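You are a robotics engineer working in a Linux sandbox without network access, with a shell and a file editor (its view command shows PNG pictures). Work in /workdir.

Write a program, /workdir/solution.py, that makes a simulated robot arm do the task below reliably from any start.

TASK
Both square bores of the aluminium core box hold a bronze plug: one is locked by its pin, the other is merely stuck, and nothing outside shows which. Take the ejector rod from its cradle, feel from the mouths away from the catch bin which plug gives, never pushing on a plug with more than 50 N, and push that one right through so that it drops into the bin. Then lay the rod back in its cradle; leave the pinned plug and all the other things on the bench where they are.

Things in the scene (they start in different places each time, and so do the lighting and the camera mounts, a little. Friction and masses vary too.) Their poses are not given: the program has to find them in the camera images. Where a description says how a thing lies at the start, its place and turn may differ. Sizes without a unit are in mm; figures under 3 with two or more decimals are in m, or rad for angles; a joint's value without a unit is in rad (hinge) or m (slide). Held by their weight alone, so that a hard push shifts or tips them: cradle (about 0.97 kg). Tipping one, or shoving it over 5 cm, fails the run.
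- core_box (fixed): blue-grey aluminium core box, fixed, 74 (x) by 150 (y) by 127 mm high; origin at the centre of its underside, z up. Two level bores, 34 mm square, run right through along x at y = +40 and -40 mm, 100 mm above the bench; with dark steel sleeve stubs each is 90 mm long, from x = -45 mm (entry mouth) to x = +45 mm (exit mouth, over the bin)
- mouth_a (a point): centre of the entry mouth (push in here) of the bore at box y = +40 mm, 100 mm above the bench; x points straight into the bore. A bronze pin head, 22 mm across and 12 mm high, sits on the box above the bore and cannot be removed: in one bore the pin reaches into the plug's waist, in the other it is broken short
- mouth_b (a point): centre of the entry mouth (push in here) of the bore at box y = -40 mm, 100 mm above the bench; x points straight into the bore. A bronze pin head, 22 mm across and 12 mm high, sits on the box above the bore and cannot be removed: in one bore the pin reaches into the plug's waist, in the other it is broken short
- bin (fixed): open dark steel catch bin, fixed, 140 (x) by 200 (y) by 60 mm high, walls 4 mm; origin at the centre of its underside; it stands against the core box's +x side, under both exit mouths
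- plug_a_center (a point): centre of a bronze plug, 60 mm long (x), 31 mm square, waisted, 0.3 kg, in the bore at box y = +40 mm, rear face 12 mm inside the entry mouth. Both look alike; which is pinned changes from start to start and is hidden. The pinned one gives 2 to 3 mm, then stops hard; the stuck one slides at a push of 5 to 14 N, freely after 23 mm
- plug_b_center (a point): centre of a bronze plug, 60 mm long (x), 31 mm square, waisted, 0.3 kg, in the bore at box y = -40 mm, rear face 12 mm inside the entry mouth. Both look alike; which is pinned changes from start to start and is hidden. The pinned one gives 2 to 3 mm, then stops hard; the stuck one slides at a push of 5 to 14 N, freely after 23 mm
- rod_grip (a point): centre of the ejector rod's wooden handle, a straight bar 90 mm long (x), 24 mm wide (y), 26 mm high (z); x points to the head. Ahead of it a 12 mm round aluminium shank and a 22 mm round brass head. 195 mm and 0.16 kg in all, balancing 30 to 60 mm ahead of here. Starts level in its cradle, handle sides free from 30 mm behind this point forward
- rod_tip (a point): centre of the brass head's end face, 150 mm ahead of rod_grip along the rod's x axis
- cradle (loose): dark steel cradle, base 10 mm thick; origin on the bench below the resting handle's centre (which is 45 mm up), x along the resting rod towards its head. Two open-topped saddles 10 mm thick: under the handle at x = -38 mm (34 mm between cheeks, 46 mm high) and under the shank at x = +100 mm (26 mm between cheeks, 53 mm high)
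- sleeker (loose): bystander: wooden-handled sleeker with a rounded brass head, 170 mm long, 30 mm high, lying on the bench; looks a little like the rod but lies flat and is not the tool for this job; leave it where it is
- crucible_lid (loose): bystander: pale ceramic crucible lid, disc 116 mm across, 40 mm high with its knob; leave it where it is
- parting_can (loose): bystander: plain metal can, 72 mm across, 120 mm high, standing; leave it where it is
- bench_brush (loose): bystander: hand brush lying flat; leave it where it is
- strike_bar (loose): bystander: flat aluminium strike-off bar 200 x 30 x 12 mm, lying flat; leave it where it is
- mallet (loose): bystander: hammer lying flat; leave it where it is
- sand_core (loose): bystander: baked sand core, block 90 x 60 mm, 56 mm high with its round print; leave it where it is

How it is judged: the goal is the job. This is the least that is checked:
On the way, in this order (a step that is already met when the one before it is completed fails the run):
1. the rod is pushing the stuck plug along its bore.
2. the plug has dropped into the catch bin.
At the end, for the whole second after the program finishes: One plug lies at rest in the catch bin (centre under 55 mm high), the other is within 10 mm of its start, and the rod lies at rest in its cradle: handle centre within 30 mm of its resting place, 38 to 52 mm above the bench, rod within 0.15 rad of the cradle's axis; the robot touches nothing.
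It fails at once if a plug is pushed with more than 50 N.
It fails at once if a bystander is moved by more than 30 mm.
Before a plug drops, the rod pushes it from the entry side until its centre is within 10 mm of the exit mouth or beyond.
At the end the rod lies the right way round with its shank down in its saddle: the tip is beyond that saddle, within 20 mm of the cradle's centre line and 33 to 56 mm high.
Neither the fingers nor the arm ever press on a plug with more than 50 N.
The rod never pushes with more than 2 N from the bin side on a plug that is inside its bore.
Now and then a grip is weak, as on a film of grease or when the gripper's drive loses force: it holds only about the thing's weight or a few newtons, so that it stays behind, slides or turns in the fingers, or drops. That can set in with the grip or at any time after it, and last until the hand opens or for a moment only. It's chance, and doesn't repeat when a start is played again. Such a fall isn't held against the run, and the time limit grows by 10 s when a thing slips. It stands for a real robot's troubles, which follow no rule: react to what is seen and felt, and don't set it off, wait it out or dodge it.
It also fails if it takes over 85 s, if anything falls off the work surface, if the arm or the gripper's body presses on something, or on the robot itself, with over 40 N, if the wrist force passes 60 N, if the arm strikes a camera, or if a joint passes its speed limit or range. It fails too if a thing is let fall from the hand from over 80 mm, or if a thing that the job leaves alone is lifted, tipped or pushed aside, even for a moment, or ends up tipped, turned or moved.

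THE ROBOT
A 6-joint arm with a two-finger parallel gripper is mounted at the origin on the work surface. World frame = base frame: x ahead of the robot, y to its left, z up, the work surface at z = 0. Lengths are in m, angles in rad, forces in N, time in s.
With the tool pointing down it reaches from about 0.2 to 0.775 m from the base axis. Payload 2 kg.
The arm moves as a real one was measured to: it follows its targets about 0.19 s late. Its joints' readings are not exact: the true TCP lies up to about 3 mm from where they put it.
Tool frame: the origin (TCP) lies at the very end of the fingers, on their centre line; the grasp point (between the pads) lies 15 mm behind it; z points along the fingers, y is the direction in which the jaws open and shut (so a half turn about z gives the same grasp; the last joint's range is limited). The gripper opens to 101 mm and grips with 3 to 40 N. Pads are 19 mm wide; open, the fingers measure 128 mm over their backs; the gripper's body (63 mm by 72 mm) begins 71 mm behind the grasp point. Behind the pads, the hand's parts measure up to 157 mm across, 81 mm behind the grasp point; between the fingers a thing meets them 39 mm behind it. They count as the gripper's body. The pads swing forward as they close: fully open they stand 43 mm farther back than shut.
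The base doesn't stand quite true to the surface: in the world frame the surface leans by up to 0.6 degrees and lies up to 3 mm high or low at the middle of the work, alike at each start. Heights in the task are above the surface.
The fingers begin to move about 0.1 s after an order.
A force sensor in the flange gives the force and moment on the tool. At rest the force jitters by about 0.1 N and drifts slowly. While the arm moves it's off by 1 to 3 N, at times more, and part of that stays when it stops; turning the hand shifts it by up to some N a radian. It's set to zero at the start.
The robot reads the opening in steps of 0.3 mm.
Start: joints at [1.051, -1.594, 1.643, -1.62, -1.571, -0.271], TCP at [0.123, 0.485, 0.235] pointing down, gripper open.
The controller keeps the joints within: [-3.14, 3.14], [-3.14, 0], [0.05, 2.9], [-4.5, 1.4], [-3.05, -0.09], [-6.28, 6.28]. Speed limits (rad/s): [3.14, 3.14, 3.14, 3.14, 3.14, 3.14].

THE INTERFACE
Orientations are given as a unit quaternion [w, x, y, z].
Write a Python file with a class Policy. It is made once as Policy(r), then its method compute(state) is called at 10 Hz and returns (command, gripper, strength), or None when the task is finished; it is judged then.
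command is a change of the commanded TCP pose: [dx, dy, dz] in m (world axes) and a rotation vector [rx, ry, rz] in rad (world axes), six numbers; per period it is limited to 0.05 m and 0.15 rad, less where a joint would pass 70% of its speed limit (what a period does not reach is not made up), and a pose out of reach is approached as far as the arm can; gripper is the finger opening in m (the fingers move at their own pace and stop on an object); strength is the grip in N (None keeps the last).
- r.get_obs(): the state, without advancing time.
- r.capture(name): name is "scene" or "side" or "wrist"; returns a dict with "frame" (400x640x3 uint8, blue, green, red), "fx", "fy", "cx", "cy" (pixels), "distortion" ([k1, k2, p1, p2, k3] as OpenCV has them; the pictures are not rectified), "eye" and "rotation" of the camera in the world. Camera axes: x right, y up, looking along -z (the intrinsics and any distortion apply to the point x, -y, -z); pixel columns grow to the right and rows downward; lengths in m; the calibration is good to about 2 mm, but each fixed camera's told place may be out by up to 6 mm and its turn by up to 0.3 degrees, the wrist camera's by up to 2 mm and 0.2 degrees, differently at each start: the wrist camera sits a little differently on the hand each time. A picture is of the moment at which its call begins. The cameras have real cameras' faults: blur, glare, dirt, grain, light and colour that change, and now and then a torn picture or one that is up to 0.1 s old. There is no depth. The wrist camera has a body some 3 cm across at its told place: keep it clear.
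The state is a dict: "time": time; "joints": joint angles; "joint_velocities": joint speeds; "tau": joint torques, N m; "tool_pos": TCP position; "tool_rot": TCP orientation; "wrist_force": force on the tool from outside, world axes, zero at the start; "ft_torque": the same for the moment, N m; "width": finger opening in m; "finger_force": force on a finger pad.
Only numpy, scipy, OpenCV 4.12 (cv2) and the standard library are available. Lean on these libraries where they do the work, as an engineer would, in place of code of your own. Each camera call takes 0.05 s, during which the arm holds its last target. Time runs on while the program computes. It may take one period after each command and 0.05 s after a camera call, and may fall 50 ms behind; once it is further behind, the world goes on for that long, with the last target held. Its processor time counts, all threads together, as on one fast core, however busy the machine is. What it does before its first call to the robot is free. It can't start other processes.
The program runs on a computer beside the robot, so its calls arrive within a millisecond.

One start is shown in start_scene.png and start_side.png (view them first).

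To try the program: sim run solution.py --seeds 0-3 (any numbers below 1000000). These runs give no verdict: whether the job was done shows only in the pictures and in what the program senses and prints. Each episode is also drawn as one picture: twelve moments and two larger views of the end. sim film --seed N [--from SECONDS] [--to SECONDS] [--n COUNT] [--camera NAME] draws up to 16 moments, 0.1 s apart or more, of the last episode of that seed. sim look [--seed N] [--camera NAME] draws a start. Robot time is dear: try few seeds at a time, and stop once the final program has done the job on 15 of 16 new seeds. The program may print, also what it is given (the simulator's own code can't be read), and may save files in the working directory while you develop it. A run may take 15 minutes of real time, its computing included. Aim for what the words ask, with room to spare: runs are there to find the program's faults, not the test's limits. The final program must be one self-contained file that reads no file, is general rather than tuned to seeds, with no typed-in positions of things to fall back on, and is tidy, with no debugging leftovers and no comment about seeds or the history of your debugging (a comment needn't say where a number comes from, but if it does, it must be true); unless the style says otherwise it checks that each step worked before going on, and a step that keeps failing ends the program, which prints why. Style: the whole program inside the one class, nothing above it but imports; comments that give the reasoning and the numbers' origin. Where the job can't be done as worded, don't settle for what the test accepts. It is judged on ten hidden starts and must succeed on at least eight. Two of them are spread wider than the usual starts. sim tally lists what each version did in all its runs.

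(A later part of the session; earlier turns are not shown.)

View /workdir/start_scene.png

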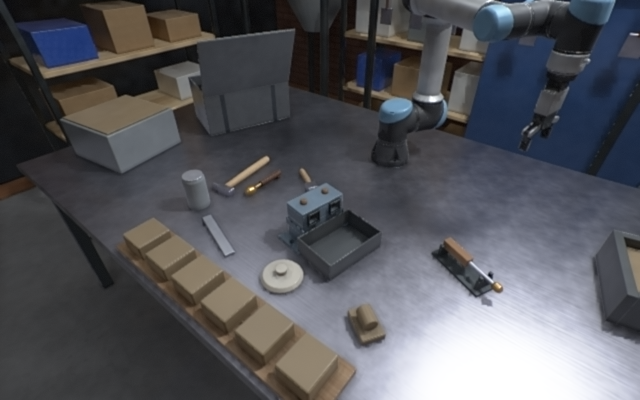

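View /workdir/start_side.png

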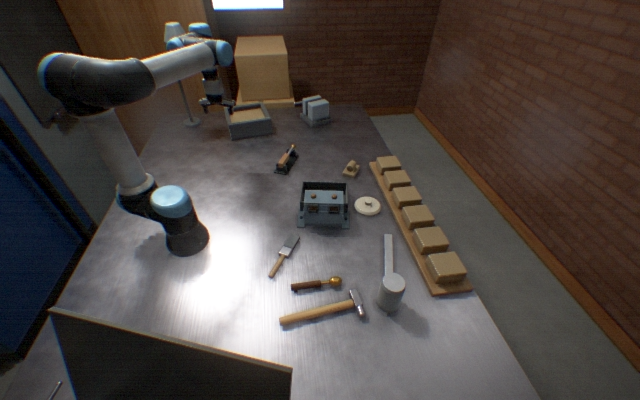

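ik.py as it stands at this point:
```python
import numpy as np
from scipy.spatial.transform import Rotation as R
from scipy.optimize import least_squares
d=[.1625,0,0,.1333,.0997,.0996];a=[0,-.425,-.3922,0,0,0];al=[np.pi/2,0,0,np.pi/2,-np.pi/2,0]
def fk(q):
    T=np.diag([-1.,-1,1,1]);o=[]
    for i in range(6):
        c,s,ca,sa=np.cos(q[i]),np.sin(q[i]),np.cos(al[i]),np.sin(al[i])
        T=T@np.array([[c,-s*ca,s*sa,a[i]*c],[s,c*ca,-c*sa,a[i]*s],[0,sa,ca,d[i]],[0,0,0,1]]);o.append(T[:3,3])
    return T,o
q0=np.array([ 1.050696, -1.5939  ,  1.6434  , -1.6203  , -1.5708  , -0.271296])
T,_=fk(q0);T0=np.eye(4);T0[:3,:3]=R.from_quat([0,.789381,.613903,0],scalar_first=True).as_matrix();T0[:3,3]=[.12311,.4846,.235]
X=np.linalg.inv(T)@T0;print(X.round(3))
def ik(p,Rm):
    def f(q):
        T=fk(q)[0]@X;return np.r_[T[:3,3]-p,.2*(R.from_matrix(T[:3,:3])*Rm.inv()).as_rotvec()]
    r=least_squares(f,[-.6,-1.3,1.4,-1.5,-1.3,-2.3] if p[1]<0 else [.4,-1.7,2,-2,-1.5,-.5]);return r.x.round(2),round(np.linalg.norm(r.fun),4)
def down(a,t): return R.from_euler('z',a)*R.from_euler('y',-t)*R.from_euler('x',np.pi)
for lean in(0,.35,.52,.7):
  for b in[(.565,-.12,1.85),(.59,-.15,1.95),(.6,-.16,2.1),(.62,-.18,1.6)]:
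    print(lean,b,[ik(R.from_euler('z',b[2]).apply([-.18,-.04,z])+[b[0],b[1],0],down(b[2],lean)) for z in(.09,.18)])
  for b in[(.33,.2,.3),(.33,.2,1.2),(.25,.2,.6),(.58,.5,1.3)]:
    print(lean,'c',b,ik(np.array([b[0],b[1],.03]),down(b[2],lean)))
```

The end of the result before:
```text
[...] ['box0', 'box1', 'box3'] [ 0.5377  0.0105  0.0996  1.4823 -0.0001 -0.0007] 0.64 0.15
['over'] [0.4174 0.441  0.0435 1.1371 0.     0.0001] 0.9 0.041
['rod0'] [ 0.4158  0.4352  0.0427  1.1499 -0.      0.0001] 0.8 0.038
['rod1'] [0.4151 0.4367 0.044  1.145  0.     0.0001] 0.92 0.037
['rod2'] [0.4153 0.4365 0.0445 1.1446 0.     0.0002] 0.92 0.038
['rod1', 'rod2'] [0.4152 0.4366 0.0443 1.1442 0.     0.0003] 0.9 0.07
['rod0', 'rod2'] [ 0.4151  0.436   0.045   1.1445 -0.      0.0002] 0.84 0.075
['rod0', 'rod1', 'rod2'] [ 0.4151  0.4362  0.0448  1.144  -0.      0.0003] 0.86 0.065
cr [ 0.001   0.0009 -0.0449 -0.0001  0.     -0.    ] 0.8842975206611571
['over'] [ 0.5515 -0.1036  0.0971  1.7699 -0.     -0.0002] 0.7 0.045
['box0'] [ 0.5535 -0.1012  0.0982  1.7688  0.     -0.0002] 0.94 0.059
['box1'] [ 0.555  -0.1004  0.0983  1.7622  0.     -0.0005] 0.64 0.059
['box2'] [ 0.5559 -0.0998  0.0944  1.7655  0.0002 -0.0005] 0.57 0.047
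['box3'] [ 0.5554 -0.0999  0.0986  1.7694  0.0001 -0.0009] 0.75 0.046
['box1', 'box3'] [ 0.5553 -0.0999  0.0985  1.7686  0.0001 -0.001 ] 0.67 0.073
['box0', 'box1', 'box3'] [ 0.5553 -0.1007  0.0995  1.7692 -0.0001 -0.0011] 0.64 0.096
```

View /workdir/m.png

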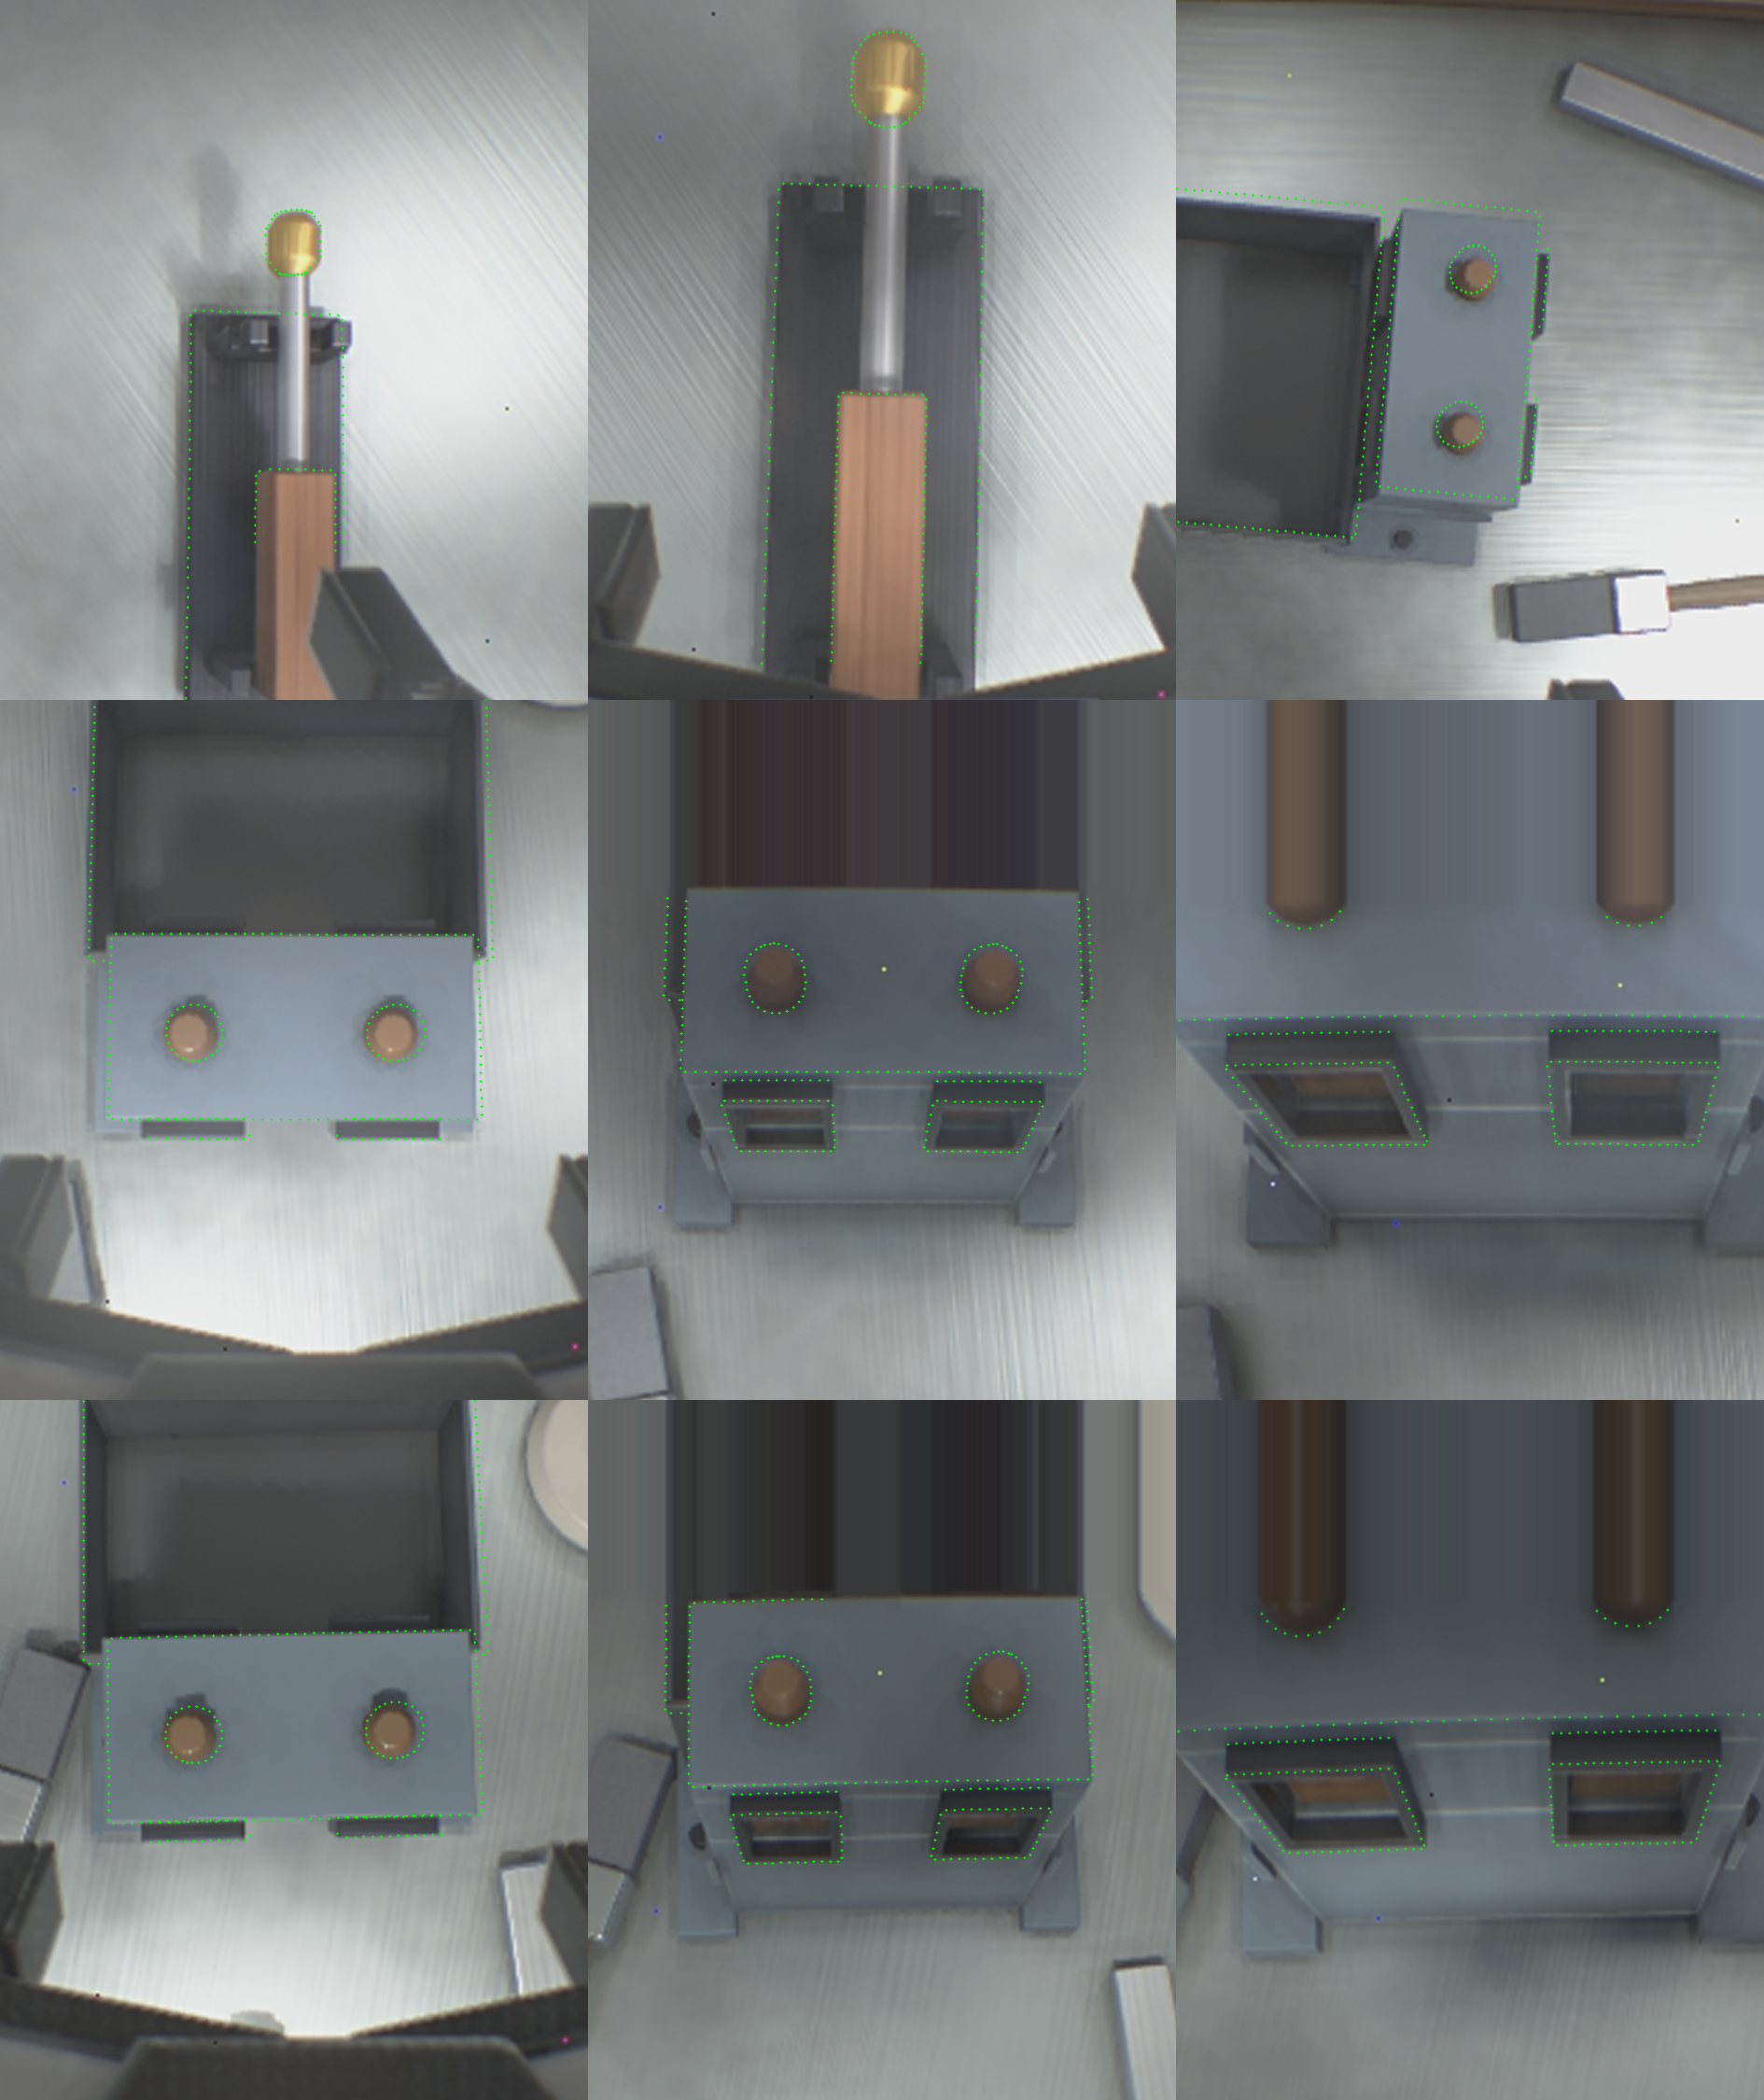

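```bash
cd /workdir; cat > act.py <<'E'

    GRIP_AT = 0.030
    LEAN = 0.52
    SQUEEZE = 40.0
    CARRY_HEIGHT = 0.15
    PUSH_LIMIT = 20.0

    class Slip(Exception):
        """The rod has moved in the fingers, or left them."""

    class Failure(Exception):
        """A step cannot be done."""

    def __init__(self, r):
        self.robot = r
        self.build_models()
        self.tool_to_hand = self.frame(z=-0.0175, roll=np.pi)
        self.opening = 0.1
        self.held = None
        self.in_bore = False
        self.ticks = 0
        self.steps = self.run()

    def compute(self, state):
        self.state = state
        return next(self.steps, None)

    def say(self, text):
        print(f"{self.state['time']:5.1f} s  {text}")

    def look(self, name="wrist", shots=3):
        return self.make_view(name, [self.robot.capture(name) for _ in range(shots)])

    def in_hand(self, view):
        return dict(view, eye=self.camera[:3, 3], axes=self.camera[:3, :3])

    def past_rod(self, view):
        clear = view["clear"].copy()
        clear[200:, 215:445] = 0
        ends = self.project(self.in_hand(view), self.apply(self.held, [(0, 0, 0), (0.14, 0, 0)]))
        cv2.line(clear, *map(tuple, ends.round().astype(int).tolist()), 0, 44)
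        return dict(view, clear=clear)

    def hand(self):
        tool = np.eye(4)
        tool[:3, :3] = Rotation.from_quat(self.state["tool_rot"], scalar_first=True).as_matrix()
        tool[:3, 3] = self.state["tool_pos"]
        return tool @ self.tool_to_hand

    def stretch(self, hand):
        tool = hand @ np.linalg.inv(self.tool_to_hand)
        wrist = tool[:3, 3] - 0.333 * tool[:3, 2]
        turn = np.arctan2(wrist[1], wrist[0]) - np.arcsin(min(0.1333 / np.hypot(*wrist[:2]), 1))
        across = np.array([-np.sin(turn), np.cos(turn), 0])
        link = np.cross(across, tool[:3, 2])
        return np.linalg.norm(wrist + 0.0997 * link / np.linalg.norm(link) - 0.1333 * across - (0, 0, 0.1625))

    def reachable(self, hand):
        return 0.2 < self.stretch(hand) < 0.78

    def tick(self, target=None):
        target = self.target if target is None else target
        old, new = (p @ np.linalg.inv(self.tool_to_hand) for p in (self.target, target))
        self.target = target
        turn = Rotation.from_matrix(new[:3, :3] @ old[:3, :3].T).as_rotvec()
        yield np.r_[new[:3, 3] - old[:3, 3], turn], self.opening, self.SQUEEZE
        self.ticks += 1
        if self.held is not None:
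            self.watch_grip()

    def wait(self, periods):
        for _ in range(periods):
            yield from self.tick()

    def move(self, *goals, speed=0.25, limit=25.0, settle=True):
        keys = np.array([self.coords(p) for p in (self.target, *goals)])
        keys[:, 3] = np.unwrap(keys[:, 3])
        legs = np.diff(keys, axis=0)
        periods = np.maximum(np.linalg.norm(legs[:, :3], axis=1) / speed, np.linalg.norm(legs[:, 3:], axis=1) / 1.0) * 10
        due = np.r_[0, np.cumsum(periods + 1e-6)]
        path = np.array([np.interp(np.arange(-1, due[-1] + 2), due, k) for k in keys.T]).T
        tare = self.state["wrist_force"]
        for point in uniform_filter1d(path, 3, axis=0, mode="nearest")[1:]:
            yield from self.tick(self.frame(*point))
            if np.linalg.norm(self.state["wrist_force"] - tare) > limit:
                yield from self.tick(self.hand())
                return False
        if settle:
            yield from self.wait(3)
        return True

    def see_held(self, view, reaches=(8, 4)):
        model = self.handle_model if self.in_bore else self.rod_model
        doubt = (0.02, 0.002, 0.001, 0.02, 0.001, 0.001 if self.in_bore else 0.2)
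        return self.fit(model, self.held, [self.in_hand(view)], doubt, reaches)

    def watch_grip(self):
        if self.ticks % 3 == 0:
            pose, support = self.see_held(self.look(shots=1))
            self.say(f"held {self.coords(np.linalg.inv(self.held) @ pose).round(4)} {support:.2f} w {self.state['width']:.4f} ff {self.state['finger_force']:.1f}")

    def survey(self):
        views = [self.look(name, 2) for name in ("scene", "side")]
        yield from self.move(self.frame(0.40, 0.15, 0.36, pitch=-0.45), speed=0.3)
        views.append(self.look())
        doubt = (0.01, 0.01, 0.006, 0.05, 0.003, 0.003)
        rods, boxes = [], []
        for score, x, y, yaw in self.search(views, "rod", 0.052, (0.48, 0.12), 1.1)[:3]:
            pose, support = self.fit(self.rod_model, self.frame(x, y, 0.045, yaw), views[2:], doubt)
            rods.append((score + support / 2, pose))
        for score, x, y, yaw in self.search(views, "box", 0.13, (0.48, 0.12), 1.1)[:2]:
            for half in (0, np.pi):
                pose, support = self.fit(self.box_model, self.frame(x, y, 0, yaw + half), views[2:], doubt)
                rim = self.fit(self.bin_model, pose, views[2:], (0.002, 0.002, 0.002, 0.01, 0.001, 0.001), (3,))[1]
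                boxes.append((score + support / 2 + rim / 2, pose))
        self.box = max(boxes, key=lambda c: c[0])[1]
        return max(rods, key=lambda c: c[0])[1]

    def pick(self, rod):
        def hand_at(x, y, z):
            return rod @ self.frame(self.GRIP_AT + x, y, z, pitch=-self.LEAN)
        doubt = (0.01, 0.01, 0.006, 0.05, 0.003, 0.003)
        yield from self.move(hand_at(0.02, 0.04, 0.11))
        views = [self.look()]
        rod, support = self.fit(self.rod_model, rod, views, doubt, (12, 8, 4, 3))
        yield from self.move(hand_at(0, 0, 0.045))
        views.append(self.look())
        self.opening = 0.06
        rod, support = self.fit(self.rod_model, rod, views, doubt, (4, 3))
        self.say(f"rod {self.coords(rod).round(4)} {support:.2f}")
        self.cradle = rod @ self.frame(z=-0.045)
        yield from self.move(hand_at(0, 0, 0), speed=0.08, limit=10)
        self.opening = 0.0
        for _ in range(20):
            yield from self.tick()
            self.say(f"w {self.state['width']:.4f} ff {self.state['finger_force']:.1f} {self.state['wrist_force'].round(1)}")
            if self.state["finger_force"] > 30:
                break
        yield from self.wait(1)
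        self.held = np.linalg.inv(self.hand()) @ rod
        self.held, support = self.fit(self.rod_model, self.held, [self.in_hand(self.look())], (0.005, 0.005, 0.001, 0.05, 0.001, 0.001))
        self.say(f"held0 {self.coords(self.held).round(4)} {support:.2f}")
        yield from self.move(self.frame(z=0.05) @ self.target, speed=0.1, settle=False)

    def at_box(self, x, y, z):
        """Hand pose that puts the rod's tip at this point of the box."""
        return self.box @ self.frame(x - 0.15, y, z) @ np.linalg.inv(self.held)

    def probe(self, y):
        doubt = (0.003, 0.003, 0.003, 0.005, 0.001, 0.001)
        yield from self.move(self.at_box(-0.06, y, 0.1), speed=0.12)
        view = self.look()
        self.held, s0 = self.see_held(view, (6, 3, 3))
        self.box, support = self.fit(self.box_model, self.box, [self.past_rod(view)], doubt, (5, 3, 3))
        self.say(f"box {self.coords(self.box).round(4)} {support:.2f} held {self.coords(self.held).round(4)} {s0:.2f}")
        self.in_bore = True
        yield from self.move(self.at_box(-0.05, y, 0.1), speed=0.03)
        tare = self.state["wrist_force"]
        depth, gave = -0.005, True
        while depth < 0.087:
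            depth += 0.0004 if depth < 0.021 else 0.002
            yield from self.tick(self.at_box(depth - 0.045, y, 0.1))
            force = -(self.state["wrist_force"] - tare) @ self.box[:3, :3]
            tip = self.apply(np.linalg.inv(self.box) @ self.hand() @ self.held, (0.15, 0, 0))[0] + 0.045
            self.say(f"cmd {depth*1e3:.1f} tip {tip*1e3:.1f} F {force.round(1)}")
            if force[0] > self.PUSH_LIMIT:
                gave = False
                yield from self.tick(self.at_box(tip - 0.047, y, 0.1))
                self.say(f"after {(-(self.state['wrist_force'] - tare) @ self.box[:3, :3]).round(1)}")
                break
        else:
            yield from self.wait(3)
        yield from self.move(self.at_box(-0.06, y, 0.1), speed=0.1, limit=45, settle=False)
        self.in_bore = False
        return gave

    def run(self):
        self.target = self.hand()
        view = self.look(shots=1)
        camera = np.eye(4)
        camera[:3, :3], camera[:3, 3] = view["axes"], view["eye"]
        self.camera = np.linalg.inv(self.hand()) @ camera
        self.handle_model = dict(self.rod_model, warm=self.rod_model["warm"][:1])
        rod = yield from self.survey()
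        yield from self.pick(rod)
        above = self.frame(z=0.105) @ self.cradle @ self.frame(z=0.045) @ np.linalg.inv(self.held)
        lane = [self.at_box(0.27, 0.16, 0.15), self.at_box(0.0, 0.16, 0.15)]
        yield from self.move(above, *lane, self.at_box(-0.05, 0.02, 0.17))
        self.box, support = self.fit(self.box_model, self.box, [self.past_rod(self.look())], (0.01, 0.01, 0.006, 0.05, 0.003, 0.003), (12, 8, 4, 3))
        self.say(f"box {self.coords(self.box).round(4)} {support:.2f}")
        yield from self.move(self.at_box(-0.065, 0.04, 0.14), settle=False)
        for y in (0.04, -0.04):
            if (yield from self.probe(y)):
                break
        yield from self.move(self.at_box(-0.065, y, 0.15), self.at_box(-0.05, 0.1, 0.16), *lane[::-1], above)
        self.look("scene")
        cradle, support = self.fit(self.cradle_model, self.cradle, [self.past_rod(self.look())], (0.005, 0.005, 0.001, 0.03, 0.001, 0.001))
        self.say(f"cradle {self.coords(np.linalg.inv(self.cradle) @ cradle).round(4)} {support:.2f}")
        rest = self.cradle @ self.frame(z=0.045) @ np.linalg.inv(self.held)
        yield from self.move(self.frame(z=0.02) @ rest, speed=0.12, settle=False)
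        ok = yield from self.move(rest, speed=0.03, limit=6)
        self.held, self.opening = None, 0.06
        yield from self.wait(6)
        yield from self.move(self.frame(z=0.07) @ self.target, speed=0.12)
        rod, support = self.fit(self.rod_model, self.cradle @ self.frame(z=0.045), [self.look()], (0.01, 0.01, 0.006, 0.05, 0.003, 0.1))
        self.say(f"end {ok} {self.coords(np.linalg.inv(self.cradle) @ rod).round(4)} {support:.2f}")
E
cat > wrap.py <<'E'

import pickle, time as _t, os
np.set_printoptions(suppress=True, linewidth=200)
_P = Policy
class _R:
    def __init__(s, r, log): s.r, s.log = r, log
    def get_obs(s): return s.r.get_obs()
    def capture(s, n):
        c = s.r.capture(n); s.log['shots'].append((s.log['states'][-1]['time'], n, c)); return c
class Policy(_P):
    def __init__(s, r):
        s.log = dict(shots=[], states=[], said=[]); super().__init__(_R(r, s.log))
        s.fn = 'd/run_%d_%d.pkl' % (_t.time(), os.getpid()); s.saved=False
    def say(s, t):
        s.log['said'].append((s.state['time'], t)); super().say(t)
    def compute(s, st):
        s.log['states'].append(dict(st, held=s.held, box=getattr(s,'box',None), cradle=getattr(s,'cradle',None)))
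        try: out = super().compute(st)
        except Exception:
            import traceback; traceback.print_exc(); print(traceback.format_exc()); out = None
        if out is None or (st['time'] > 83 and not s.saved):
            s.saved=True
            s.log['camera'] = s.camera
            pickle.dump(s.log, open(s.fn, 'wb')); print('log', s.fn)
        return out
E
cat percep.py act.py wrap.py > dev.py; python3 - <<'E'
from dev import *
import ik
P=Policy(None)
for b in[(.6,-.25,.1,1.85,0,-.52),(.33,.2,.05,.3,0,-.5),(.6,-.3,.1,1.85,.3,-.52),(.6,-.3,.1,1.85,-.3,-.52)]:
    h=P.frame(*b);t=h@np.linalg.inv(P.tool_to_hand);q=ik.ik(t[:3,3],Rotation.from_matrix(t[:3,:3]))[0]
    print('chk',P.stretch(h),np.sqrt(.425**2+.3922**2+2*.425*.3922*np.cos(q[2])))
E
sim run dev.py --seeds 16
```

```text
[[ 0.     1.    -0.    -0.001]
 [-1.     0.     0.    -0.   ]
 [ 0.     0.     1.     0.233]
 [ 0.     0.     0.     1.   ]]
0 (0.565, -0.12, 1.85) [(array([-0.6 , -1.02,  1.29, -1.84, -1.57, -2.45]), np.float64(0.0)), (array([-0.6 , -1.06,  1.11, -1.62, -1.57, -2.45]), np.float64(0.0))]
0 (0.59, -0.15, 1.95) [(array([-0.59, -0.91,  1.1 , -1.76, -1.57, -2.54]), np.float64(0.0)), (array([-0.59, -0.93,  0.91, -1.55, -1.57, -2.54]), np.float64(0.0))]
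0 (0.6, -0.16, 2.1) [(array([-0.56, -0.84,  0.98, -1.71, -1.57, -2.66]), np.float64(0.0)), (array([-0.56, -0.85,  0.76, -1.49, -1.57, -2.66]), np.float64(0.0))]
0 (0.62, -0.18, 1.6) [(array([-0.67, -0.91,  1.11, -1.76, -1.57, -2.27]), np.float64(0.0)), (array([-0.67, -0.93,  0.91, -1.55, -1.57, -2.27]), np.float64(0.0))]
0 c (0.33, 0.2, 0.3) (array([ 0.19, -1.72,  2.31, -2.17, -1.57, -0.11]), np.float64(0.0))
0 c (0.33, 0.2, 1.2) (array([ 0.19, -1.72,  2.31, -2.17, -1.57, -1.01]), np.float64(0.0))
0 c (0.25, 0.2, 0.6) (array([ 0.24, -1.93,  2.45, -2.1 , -1.57, -0.36]), np.float64(0.0))
0 c (0.58, 0.5, 1.3) (array([ 0.54, -0.85,  1.16, -1.88, -1.57, -0.76]), np.float64(0.0))
0.35 (0.565, -0.12, 1.85) [(array([-0.69, -0.81,  0.91, -1.38, -1.38, -2.57]), np.float64(0.0)), (array([-0.69, -0.81,  0.68, -1.15, -1.38, -2.57]), np.float64(0.0))]
0.35 (0.59, -0.15, 1.95) [(array([-0.67, -0.62,  0.57, -1.21, -1.4 , -2.64]), np.float64(0.0)), (array([-0.67, -0.46, -0.  , -0.82, -1.4 , -2.64]), np.float64(0.0015))]
0.35 (0.6, -0.16, 2.1) [(array([-0.62, -0.34, -0.  , -0.91, -1.43, -2.74]), np.float64(0.0007)), (array([-0.63, -0.45, -0.  , -0.87, -1.41, -2.74]), np.float64(0.0186))]
0.35 (0.62, -0.18, 1.6) [(array([-0.78, -0.72,  0.75, -1.35, -1.33, -2.41]), np.float64(0.0)), (array([-0.78, -0.68,  0.46, -1.09, -1.33, -2.41]), np.float64(0.0))]
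0.35 c (0.33, 0.2, 0.3) (array([ 0.14, -1.94,  2.63, -2.61, -1.52, -0.15]), np.float64(0.0))
0.35 c (0.33, 0.2, 1.2) (array([-0.14, -1.92,  2.54, -2.27, -1.23, -1.33]), np.float64(0.0))
0.35 c (0.25, 0.2, 0.6) (array([ 0.01, -2.36,  2.75, -2.25, -1.38, -0.56]), np.float64(0.0))
0.35 c (0.58, 0.5, 1.3) (array([ 0.42, -1.01,  1.55, -2.34, -1.3 , -0.85]), np.float64(0.0))
0.52 (0.565, -0.12, 1.85) [(array([-0.72, -0.67,  0.67, -1.13, -1.3 , -2.64]), np.float64(0.0)), (array([-0.72, -0.61,  0.33, -0.84, -1.3 , -2.64]), np.float64(0.0))]
0.52 (0.59, -0.15, 1.95) [(array([-0.7 , -0.33, -0.  , -0.8 , -1.33, -2.7 ]), np.float64(0.0046)), (array([-0.71, -0.44,  0.  , -0.75, -1.31, -2.69]), np.float64(0.0222))]
0.52 (0.6, -0.16, 2.1) [(array([-0.65, -0.33,  0.  , -0.86, -1.35, -2.78]), np.float64(0.0243)), (array([-0.66, -0.44,  0.  , -0.82, -1.33, -2.77]), np.float64(0.0417))]
0.52 (0.62, -0.18, 1.6) [(array([-0.82, -0.57,  0.5 , -1.1 , -1.24, -2.49]), np.float64(0.0)), (array([-0.82, -0.44, -0.  , -0.75, -1.23, -2.49]), np.float64(0.0042))]
0.52 c (0.33, 0.2, 0.3) (array([ 0.1 , -2.  ,  2.79, -2.87, -1.47, -0.18]), np.float64(0.0))
0.52 c (0.33, 0.2, 1.2) (array([-0.34, -2.  ,  2.63, -2.22, -1.05, -1.54]), np.float64(0.0))
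0.52 c (0.25, 0.2, 0.6) (array([-0.28, -2.84,  2.85, -1.93, -1.18, -0.81]), np.float64(0.0))
0.52 c (0.58, 0.5, 1.3) (array([ 0.35, -1.04,  1.7 , -2.56, -1.16, -0.88]), np.float64(0.0))
0.7 (0.565, -0.12, 1.85) [(array([-0.76, -0.43,  0.28, -0.79, -1.24, -2.72]), np.float64(0.0)), (array([-0.77, -0.42,  0.  , -0.58, -1.22, -2.71]), np.float64(0.0131))]
0.7 (0.59, -0.15, 1.95) [(array([-0.74, -0.3 ,  0.  , -0.73, -1.24, -2.75]), np.float64(0.0268)), (array([-0.75, -0.42,  0.  , -0.68, -1.21, -2.74]), np.float64(0.0436))]
0.7 (0.6, -0.16, 2.1) [(array([-0.69, -0.31,  0.  , -0.79, -1.27, -2.82]), np.float64(0.0488)), (array([-0.7 , -0.42, -0.  , -0.75, -1.25, -2.81]), np.float64(0.0655))]
0.7 (0.62, -0.18, 1.6) [(array([-0.86, -0.29,  0.  , -0.71, -1.15, -2.58]), np.float64(0.0038)), (array([-0.87, -0.41, -0.  , -0.66, -1.12, -2.56]), np.float64(0.0199))]
0.7 c (0.33, 0.2, 0.3) (array([ 0.02, -1.92,  2.97, -3.3 , -1.39, -0.22]), np.float64(0.0))
0.7 c (0.33, 0.2, 1.2) (array([-0.56, -2.04,  2.7 , -2.08, -0.89, -1.81]), np.float64(0.0))
0.7 c (0.25, 0.2, 0.6) (array([-0.73, -1.1 ,  3.5 , -4.17, -0.96, -1.26]), np.float64(0.0158))
0.7 c (0.58, 0.5, 1.3) (array([ 0.29, -1.02,  1.83, -2.79, -0.99, -0.89]), np.float64(0.0))
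chk 0.7040593369611187 0.7052808844211248
chk 0.16354450353369512 0.16220713928583907
chk 0.7874270247379946 0.7876421669173497
chk 0.6765187797428037 0.6770126229365993
seed 16: stopped at 37.88 s: the program stopped with an error, or used up its computing time (37.88 s, 0.28 s of it while the program computed)
  peaks (forces smoothed over 0.04 s; joint_speed as a share of its limit): {'wrist_N': 6.92, 'joint_speed': 0.43}
  printed:
      6.0 s  rod [ 0.3903  0.4598  0.0435  0.9362 -0.0001  0.0002] 0.79
      7.4 s  w 0.0599 ff 0.0 [-0.5  0.6 -1.8]
      7.5 s  w 0.0488 ff 0.0 [-0.5  1.  -1.9]
      7.6 s  w 0.0360 ff 0.0 [-0.8  0.9 -1.8]
      7.7 s  w 0.0236 ff 16.7 [-0.3 -1.   3.6]
      7.8 s  w 0.0233 ff 35.1 [-0.8  1.  -0.1]
      7.9 s  held0 [-0.0252 -0.0016  0.0143  0.002   0.0013  0.5205] 0.79
      8.3 s  held [ 0.     -0.     -0.0001  0.0003  0.     -0.0031] 0.79 w 0.0233 ff 35.2
      8.7 s  held [-0.0005  0.0001 -0.0001 -0.0016  0.      0.0456] 0.79 w 0.0231 ff 45.0
      9.0 s  held [-0.0005  0.0001 -0.0001 -0.0018  0.      0.0454] 0.79 w 0.0231 ff 45.0
      9.4 s  held [-0.0005  0.0001 -0.0001 -0.0016  0.      0.0457] 0.79 w 0.0231 ff 45.0
      9.7 s  held [-0.0005  0.0002 -0.0002 -0.003   0.      0.0445] 0.73 w 0.0231 ff 45.0
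     10.1 s  held [-0.0005  0.0002 -0.0002 -0.0005  0.      0.0363] 0.69 w 0.0231 ff 45.0
     10.4 s  held [-0.0005  0.0002 -0.0002 -0.0012  0.      0.0339] 0.72 w 0.0231 ff 45.1
     10.8 s  held [-0.0005  0.0003 -0.0002 -0.0029  0.      0.0415] 0.75 w 0.0231 ff 45.1
     11.1 s  held [-0.0006  0.0003 -0.0002 -0.003   0.      0.0413] 0.75 w 0.0231 ff 45.1
     11.5 s  held [-0.0005  0.0002 -0.0002 -0.0027  0.      0.0415] 0.74 w 0.0231 ff 45.1
     11.8 s  held [-0.0005  0.0003 -0.0002 -0.0028  0.      0.042 ] 0.74 w 0.0231 ff 45.1
     12.2 s  held [-0.0005  0.0003 -0.0002 -0.0029  0.      0.0407] 0.69 w 0.0231 ff 45.1
     12.5 s  held [-0.0004  0.0003 -0.0002 -0.0027  0.      0.0389] 0.67 w 0.0231 ff 45.1
     12.9 s  held [-0.0004  0.0003 -0.0002 -0.0036  0.      0.041 ] 0.72 w 0.0231 ff 45.1
     13.0 s  box [ 0.5421  0.0558 -0.0027  1.4786 -0.     -0.0004] 0.64
     13.4 s  held [-0.0004  0.0004 -0.0002 -0.0037  0.      0.0406] 0.69 w 0.0231 ff 45.1
     13.7 s  held [-0.0003  0.0004 -0.0002 -0.0034  0.      0.0307] 0.61 w 0.0231 ff 45.1
     14.1 s  held [-0.0003  0.0004 -0.0002 -0.0026  0.      0.0282] 0.68 w 0.0231 ff 45.1
     14.4 s  held [-0.0005  0.0003 -0.0002 -0.0032  0.      0.0417] 0.70 w 0.0231 ff 45.1
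     14.7 s  box [ 0.5427  0.0562 -0.0031  1.4787  0.     -0.0004] 0.70 held [-0.0257 -0.0012  0.0143 -0.001  -0.0004  0.5621] 0.67
     14.9 s  held [-0.      0.     -0.0002 -0.0036  0.      0.    ] 0.71 w 0.0231 ff 45.1
     15.3 s  held [-0.      0.0001 -0.0002 -0.0035  0.      0.    ] 0.71 w 0.0231 ff 45.1
     15.6 s  held [-0.      0.0001 -0.0002 -0.0039  0.      0.    ] 0.68 w 0.0231 ff 45.1
     16.0 s  held [-0.      0.0001 -0.0002 -0.0041  0.      0.    ] 0.68 w 0.0231 ff 45.1
     16.0 s  cmd -4.6 tip -5.0 F [0.2 0.1 0.3]
     16.1 s  cmd -4.2 tip -4.7 F [-0.   0.2  0.2]
     16.2 s  cmd -3.8 tip -4.5 F [0.  0.3 0.4]
     16.3 s  held [-0.      0.0001 -0.0002 -0.0038  0.      0.    ] 0.68 w 0.0231 ff 45.1
     16.3 s  cmd -3.4 tip -4.1 F [0.2 0.3 0.7]
     16.5 s  cmd -3.0 tip -3.6 F [-0.3  0.6  0.8]
     16.6 s  cmd -2.6 tip -3.3 F [0.3 0.4 0.7]
     16.7 s  held [-0.      0.     -0.0002 -0.0037  0.      0.    ] 0.67 w 0.0231 ff 45.1
     16.7 s  cmd -2.2 tip -2.9 F [0.  0.2 0.7]
     16.8 s  cmd -1.8 tip -2.4 F [0.4 0.2 0.1]
     16.9 s  cmd -1.4 tip -2.1 F [0.2 0.1 0.5]
     17.0 s  held [-0.      0.0001 -0.0002 -0.0037  0.      0.    ] 0.67 w 0.0231 ff 45.1
     17.0 s  cmd -1.0 tip -1.7 F [0.2 0.1 0.6]
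     17.2 s  cmd -0.6 tip -1.2 F [0.  0.1 0.6]
     17.3 s  cmd -0.2 tip -0.9 F [-0.   0.1  0.7]
     17.4 s  held [-0.      0.     -0.0002 -0.0039  0.      0.    ] 0.73 w 0.0231 ff 45.1
     17.4 s  cmd 0.2 tip -0.5 F [-0.1 -0.3  0.5]
     17.5 s  cmd 0.6 tip 0.0 F [-0.2  0.2  0.4]
     17.6 s  cmd 1.0 tip 0.3 F [-0.1  0.4  0.6]
     17.7 s  held [-0.      0.     -0.0002 -0.0035  0.      0.    ] 0.70 w 0.0231 ff 45.1
     17.7 s  cmd 1.4 tip 0.7 F [-0.2  0.5  0.8]
     17.9 s  cmd 1.8 tip 1.2 F [0.1 0.5 0.6]
     18.0 s  cmd 2.2 tip 1.5 F [0.2 0.3 0.8]
     18.1 s  held [ 0.      0.0001 -0.0002 -0.0038  0.      0.    ] 0.68 w 0.0231 ff 45.1
     18.1 s  cmd 2.6 tip 1.9 F [ 0.2 -0.   0.7]
     18.2 s  cmd 3.0 tip 2.4 F [0.2 0.2 0.6]
     18.3 s  cmd 3.4 tip 2.7 F [0.2 0.4 0.3]
     18.4 s  held [ 0.      0.     -0.0002 -0.0036  0.      0.    ] 0.68 w 0.0231 ff 45.1
     18.4 s  cmd 3.8 tip 3.1 F [-0.2  0.4  0.3]
     18.6 s  cmd 4.2 tip 3.6 F [0.  0.4 0.5]
     18.7 s  cmd 4.6 tip 3.9 F [-0.2  0.1  0.2]
     18.8 s  held [-0.      0.     -0.0002 -0.0039  0.      0.    ] 0.71 w 0.0231 ff 45.1
     18.8 s  cmd 5.0 tip 4.3 F [0.4 0.  0.6]
     18.9 s  cmd 5.4 tip 4.8 F [ 0.1 -0.1  0.4]
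     19.0 s  cmd 5.8 tip 5.1 F [-0.2 -0.   0.8]
     19.1 s  held [-0.      0.     -0.0002 -0.0036  0.      0.    ] 0.68 w 0.0231 ff 45.1
     19.1 s  cmd 6.2 tip 5.5 F [-0.2 -0.1  0.5]
     19.3 s  cmd 6.6 tip 6.0 F [-0.2 -0.5  0.5]
     19.4 s  cmd 7.0 tip 6.3 F [-0.3  0.2  0.6]
     19.5 s  held [-0.      0.     -0.0002 -0.0037  0.      0.    ] 0.70 w 0.0231 ff 45.1
     19.5 s  cmd 7.4 tip 6.7 F [-0.6 -0.   0.5]
     19.6 s  cmd 7.8 tip 7.2 F [-0.3  0.4  0.7]
     19.7 s  cmd 8.2 tip 7.5 F [0.  0.4 0.9]
     19.8 s  held [-0.      0.     -0.0002 -0.0037  0.      0.    ] 0.71 w 0.0231 ff 45.1
     19.8 s  cmd 8.6 tip 7.9 F [-0.3  0.5  0.7]
     20.0 s  cmd 9.0 tip 8.4 F [-0.5  0.9  0.5]
     20.1 s  cmd 9.4 tip 8.7 F [-0.4  1.1  0.5]
     20.2 s  held [ 0.      0.     -0.0002 -0.0037  0.      0.    ] 0.70 w 0.0231 ff 45.1
     20.2 s  cmd 9.8 tip 9.1 F [-0.4  0.7  0.2]
     20.3 s  cmd 10.2 tip 9.6 F [-0.2  0.7  0.2]
     20.4 s  cmd 10.6 tip 9.9 F [-0.3  0.6  0.4]
     20.5 s  held [-0.      0.0001 -0.0002 -0.0037  0.      0.    ] 0.71 w 0.0231 ff 45.1
     20.5 s  cmd 11.0 tip 10.3 F [0.2 1.1 0.4]
     20.7 s  cmd 11.4 tip 10.7 F [2.  0.6 0.6]
     20.8 s  cmd 11.8 tip 10.8 F [3.7 0.5 0.1]
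     20.9 s  held [-0.      0.0001 -0.0002 -0.0037  0.      0.    ] 0.73 w 0.0231 ff 45.4
     20.9 s  cmd 12.2 tip 11.1 F [4.  0.4 0.2]
     21.0 s  cmd 12.6 tip 11.6 F [3.7 0.3 0.1]
     21.1 s  cmd 13.0 tip 11.9 F [ 3.5  0.4 -0.1]
     21.2 s  held [-0.      0.     -0.0002 -0.0035  0.      0.    ] 0.70 w 0.0231 ff 45.4
     21.2 s  cmd 13.4 tip 12.3 F [3.6 0.1 0.1]
     21.4 s  cmd 13.8 tip 12.8 F [4.2 0.  0. ]
     21.5 s  cmd 14.2 tip 13.1 F [ 3.6 -0.   0.2]
     21.6 s  held [-0.      0.     -0.0002 -0.0035  0.      0.    ] 0.70 w 0.0231 ff 45.4
     21.6 s  cmd 14.6 tip 13.5 F [3.4 0.1 0.2]
     21.7 s  cmd 15.0 tip 14.0 F [3.5 0.5 0.2]
     21.8 s  cmd 15.4 tip 14.3 F [3.4 0.1 0.2]
     21.9 s  held [-0.      0.0001 -0.0002 -0.0036  0.      0.    ] 0.71 w 0.0231 ff 45.4
     21.9 s  cmd 15.8 tip 14.7 F [3.1 0.1 0.1]
     22.1 s  cmd 16.2 tip 15.2 F [ 3.7 -0.4  0.1]
     22.2 s  cmd 16.6 tip 15.5 F [ 3.2 -0.5 -0.1]
     22.3 s  held [-0.      0.     -0.0002 -0.0036  0.      0.    ] 0.70 w 0.0231 ff 45.4
     22.3 s  cmd 17.0 tip 15.9 F [ 3.3 -0.3  0.2]
     22.4 s  cmd 17.4 tip 16.4 F [ 4.1 -0.5  0.8]
     22.5 s  cmd 17.8 tip 16.7 F [ 4.  -0.3  0.8]
     22.6 s  held [-0.      0.     -0.0002 -0.0036  0.      0.    ] 0.71 w 0.0231 ff 45.4
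     22.6 s  cmd 18.2 tip 17.1 F [ 3.6 -0.2  0.9]
     22.8 s  cmd 18.6 tip 17.6 F [3.2 0.1 0.8]
     22.9 s  cmd 19.0 tip 17.9 F [ 3.4 -0.   1. ]
     23.0 s  held [-0.      0.0001 -0.0002 -0.0037  0.      0.    ] 0.73 w 0.0231 ff 45.4
     23.0 s  cmd 19.4 tip 18.3 F [ 3.1 -0.2  0.5]
     23.1 s  cmd 19.8 tip 18.8 F [ 3.4 -0.3  0.1]
     23.2 s  cmd 20.2 tip 19.1 F [3.4 0.1 0.1]
     23.3 s  held [-0.      0.     -0.0002 -0.0037  0.      0.    ] 0.73 w 0.0231 ff 45.4
     23.3 s  cmd 20.6 tip 19.5 F [3.6 0.6 0.5]
     23.5 s  cmd 21.0 tip 20.0 F [ 3.5  0.7 -0.1]
     23.6 s  cmd 23.0 tip 20.4 F [ 4.1  0.8 -0. ]
     23.7 s  held [-0.      0.0001 -0.0002 -0.0038  0.      0.    ] 0.71 w 0.0231 ff 45.4
     23.7 s  cmd 25.0 tip 21.5 F [ 3.8  1.3 -0.2]
     23.8 s  cmd 27.0 tip 23.8 F [ 3.2  0.7 -0.1]
     23.9 s  cmd 29.0 tip 25.3 F [3.1 0.2 0.2]
     24.0 s  held [-0.      0.     -0.0002 -0.0037  0.      0.    ] 0.73 w 0.0231 ff 45.4
     24.0 s  cmd 31.0 tip 27.1 F [3.7 0.4 0.4]
     24.2 s  cmd 33.0 tip 29.7 F [ 4.2  0.2 -0.4]
     24.3 s  cmd 35.0 tip 31.3 F [ 3.7  0.5 -0.3]
     24.4 s  held [-0.      0.     -0.0002 -0.0035  0.      0.    ] 0.71 w 0.0231 ff 45.4
     24.4 s  cmd 37.0 tip 33.1 F [3.  0.6 0. ]
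     24.5 s  cmd 39.0 tip 36.0 F [ 0.5 -0.3  1.2]
     24.6 s  cmd 41.0 tip 37.6 F [0.4 0.4 0.2]
     24.7 s  held [-0.      0.     -0.0002 -0.0035  0.      0.    ] 0.75 w 0.0231 ff 45.2
     24.7 s  cmd 43.0 tip 39.4 F [0.4 1.  0.4]
     24.9 s  cmd 45.0 tip 42.0 F [ 0.9 -0.1  0.3]
     25.0 s  cmd 47.0 tip 43.6 F [0.9 0.1 0.6]
     25.1 s  held [-0.      0.     -0.0002 -0.0036  0.      0.    ] 0.71 w 0.0231 ff 45.2
     25.1 s  cmd 49.0 tip 45.4 F [0.7 0.6 0.4]
     25.2 s  cmd 51.0 tip 48.0 F [1.  0.1 0.7]
     25.3 s  cmd 53.0 tip 49.6 F [ 0.8 -0.3  0.5]Traceback (most recent call last):
      File "/workdir/dev.py", line 444, in compute
        pickle.dump(s.log, open(s.fn, 'wb')); print('log', s.fn)
        ~~~~~~~~~~~^^^^^^^^^^^^^^^^^^^^^^^^^
    OSError: [Errno 27] File too large
    
     25.4 s  held [-0.      0.     -0.0002 -0.0035  0.      0.    ] 0.71 w 0.0231 ff 45.2
     25.4 s  cmd 55.0 tip 51.4 F [ 0.8 -0.8  0.5]
     25.6 s  cmd 57.0 tip 54.0 F [0.  0.2 0.9]
     25.7 s  cmd 59.0 tip 55.5 F [1.7 0.3 0.5]
     25.8 s  held [-0.      0.     -0.0002 -0.0036  0.      0.    ] 0.71 w 0.0231 ff 45.2
     25.8 s  cmd 61.0 tip 57.3 F [ 1.4 -0.   0.3]
     25.9 s  cmd 63.0 tip 59.9 F [1.3 0.4 0.6]
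     26.0 s  cmd 65.0 tip 61.5 F [1.7 0.3 0.6]
     26.1 s  held [-0.      0.     -0.0002 -0.0035  0.      0.    ] 0.73 w 0.0231 ff 45.2
     26.1 s  cmd 67.0 tip 63.3 F [1.  0.3 0.9]
     26.3 s  cmd 69.0 tip 65.9 F [1.5 0.6 0.3]
     26.4 s  cmd 71.0 tip 67.6 F [-0.2  0.7  1. ]
     26.5 s  held [-0.      0.     -0.0002 -0.0034  0.      0.    ] 0.73 w 0.0231 ff 45.2
     26.5 s  cmd 73.0 tip 69.4 F [0.3 0.1 0.5]
     26.6 s  cmd 75.0 tip 72.0 F [ 0.3 -0.2  0.2]
     26.7 s  cmd 77.0 tip 73.6 F [0.  0.7 0.6]
     26.8 s  held [-0.      0.     -0.0002 -0.0031  0.      0.    ] 0.76 w 0.0231 ff 45.2
     26.8 s  cmd 79.0 tip 75.5 F [-0.1  1.3  0.1]
     27.0 s  cmd 81.0 tip 78.0 F [0.4 0.2 0.1]
     27.1 s  cmd 83.0 tip 79.7 F [0.3 0.6 0.7]
     27.2 s  held [-0.      0.     -0.0002 -0.0029  0.      0.    ] 0.75 w 0.0231 ff 45.3
     27.2 s  cmd 85.0 tip 81.5 F [ 0.7 -0.1  0.2]
     27.3 s  cmd 87.0 tip 84.1 F [-0.2 -0.5  0.3]
     27.5 s  held [-0.      0.     -0.0002 -0.003   0.      0.    ] 0.78 w 0.0231 ff 45.3
     27.9 s  held [-0.      0.     -0.0002 -0.003   0.      0.    ] 0.76 w 0.0231 ff 45.3
     28.2 s  held [-0.0001  0.     -0.0002 -0.0032  0.      0.    ] 0.75 w 0.0231 ff 45.3
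     28.6 s  held [-0.0001  0.0001 -0.0002 -0.0031  0.      0.    ] 0.75 w 0.0231 ff 45.3
     28.9 s  held [-0.      0.0001 -0.0002 -0.0035  0.      0.    ] 0.67 w 0.0231 ff 45.3
     29.3 s  held [ 0.0001  0.     -0.0002 -0.      0.     -0.0113] 0.57 w 0.0231 ff 45.3
     29.6 s  held [ 0.0001  0.     -0.0002  0.001   0.     -0.0099] 0.64 w 0.0231 ff 45.3
     30.0 s  held [ 0.0002  0.0001 -0.0001  0.0002  0.     -0.0073] 0.63 w 0.0231 ff 45.3
     30.3 s  held [ 0.     -0.0003 -0.0002  0.0021  0.      0.0031] 0.65 w 0.0231 ff 45.2
     30.7 s  held [-0.     -0.0001 -0.0002  0.0003  0.      0.0016] 0.75 w 0.0231 ff 45.1
     31.0 s  held [-0.     -0.0001 -0.0002 -0.0001  0.      0.0028] 0.75 w 0.0231 ff 45.1
     31.4 s  held [-0.     -0.0001 -0.0002 -0.0001  0.      0.0029] 0.75 w 0.0231 ff 45.1
     31.7 s  held [-0.     -0.0001 -0.0002  0.0003  0.      0.0013] 0.74 w 0.0231 ff 45.1
     32.1 s  held [ 0.     -0.0001 -0.0002  0.0015  0.     -0.0052] 0.69 w 0.0231 ff 45.1
     32.4 s  held [-0.     -0.0001 -0.0002 -0.0002  0.      0.0049] 0.79 w 0.0231 ff 45.1
     32.8 s  held [ 0.     -0.0001 -0.0002 -0.      0.      0.0062] 0.74 w 0.0231 ff 45.1
     33.1 s  held [-0.     -0.0003 -0.0001  0.0014  0.      0.0064] 0.79 w 0.0231 ff 45.1
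     33.3 s  cradle [ 0.0011  0.0009  0.      0.0006  0.     -0.    ] 1.00
     33.8 s  held [ 0.     -0.0003 -0.0001  0.0013  0.      0.0062] 0.79 w 0.0231 ff 45.1
     34.1 s  held [ 0.     -0.0003 -0.0001  0.0016  0.      0.0064] 0.79 w 0.0231 ff 45.1
     34.5 s  held [-0.     -0.0003 -0.0001  0.0016  0.      0.0065] 0.79 w 0.0231 ff 45.1
     34.8 s  held [-0.     -0.0003 -0.0001  0.0013  0.      0.006 ] 0.79 w 0.0231 ff 45.1
     35.2 s  held [-0.     -0.0003 -0.0001  0.0015  0.      0.0058] 0.79 w 0.0231 ff 45.1
     35.5 s  held [ 0.     -0.0003 -0.0001  0.0016  0.      0.0056] 0.79 w 0.0231 ff 45.1
     35.9 s  held [ 0.     -0.0003 -0.0001  0.0016  0.      0.0041] 0.79 w 0.0231 ff 46.0
     37.7 s  end True [ 0.     -0.0004  0.0448  0.0048  0.     -0.0023] 0.92
seed 16 drawn, picture: /workdir/pics/film_16_16.png
1 run
```

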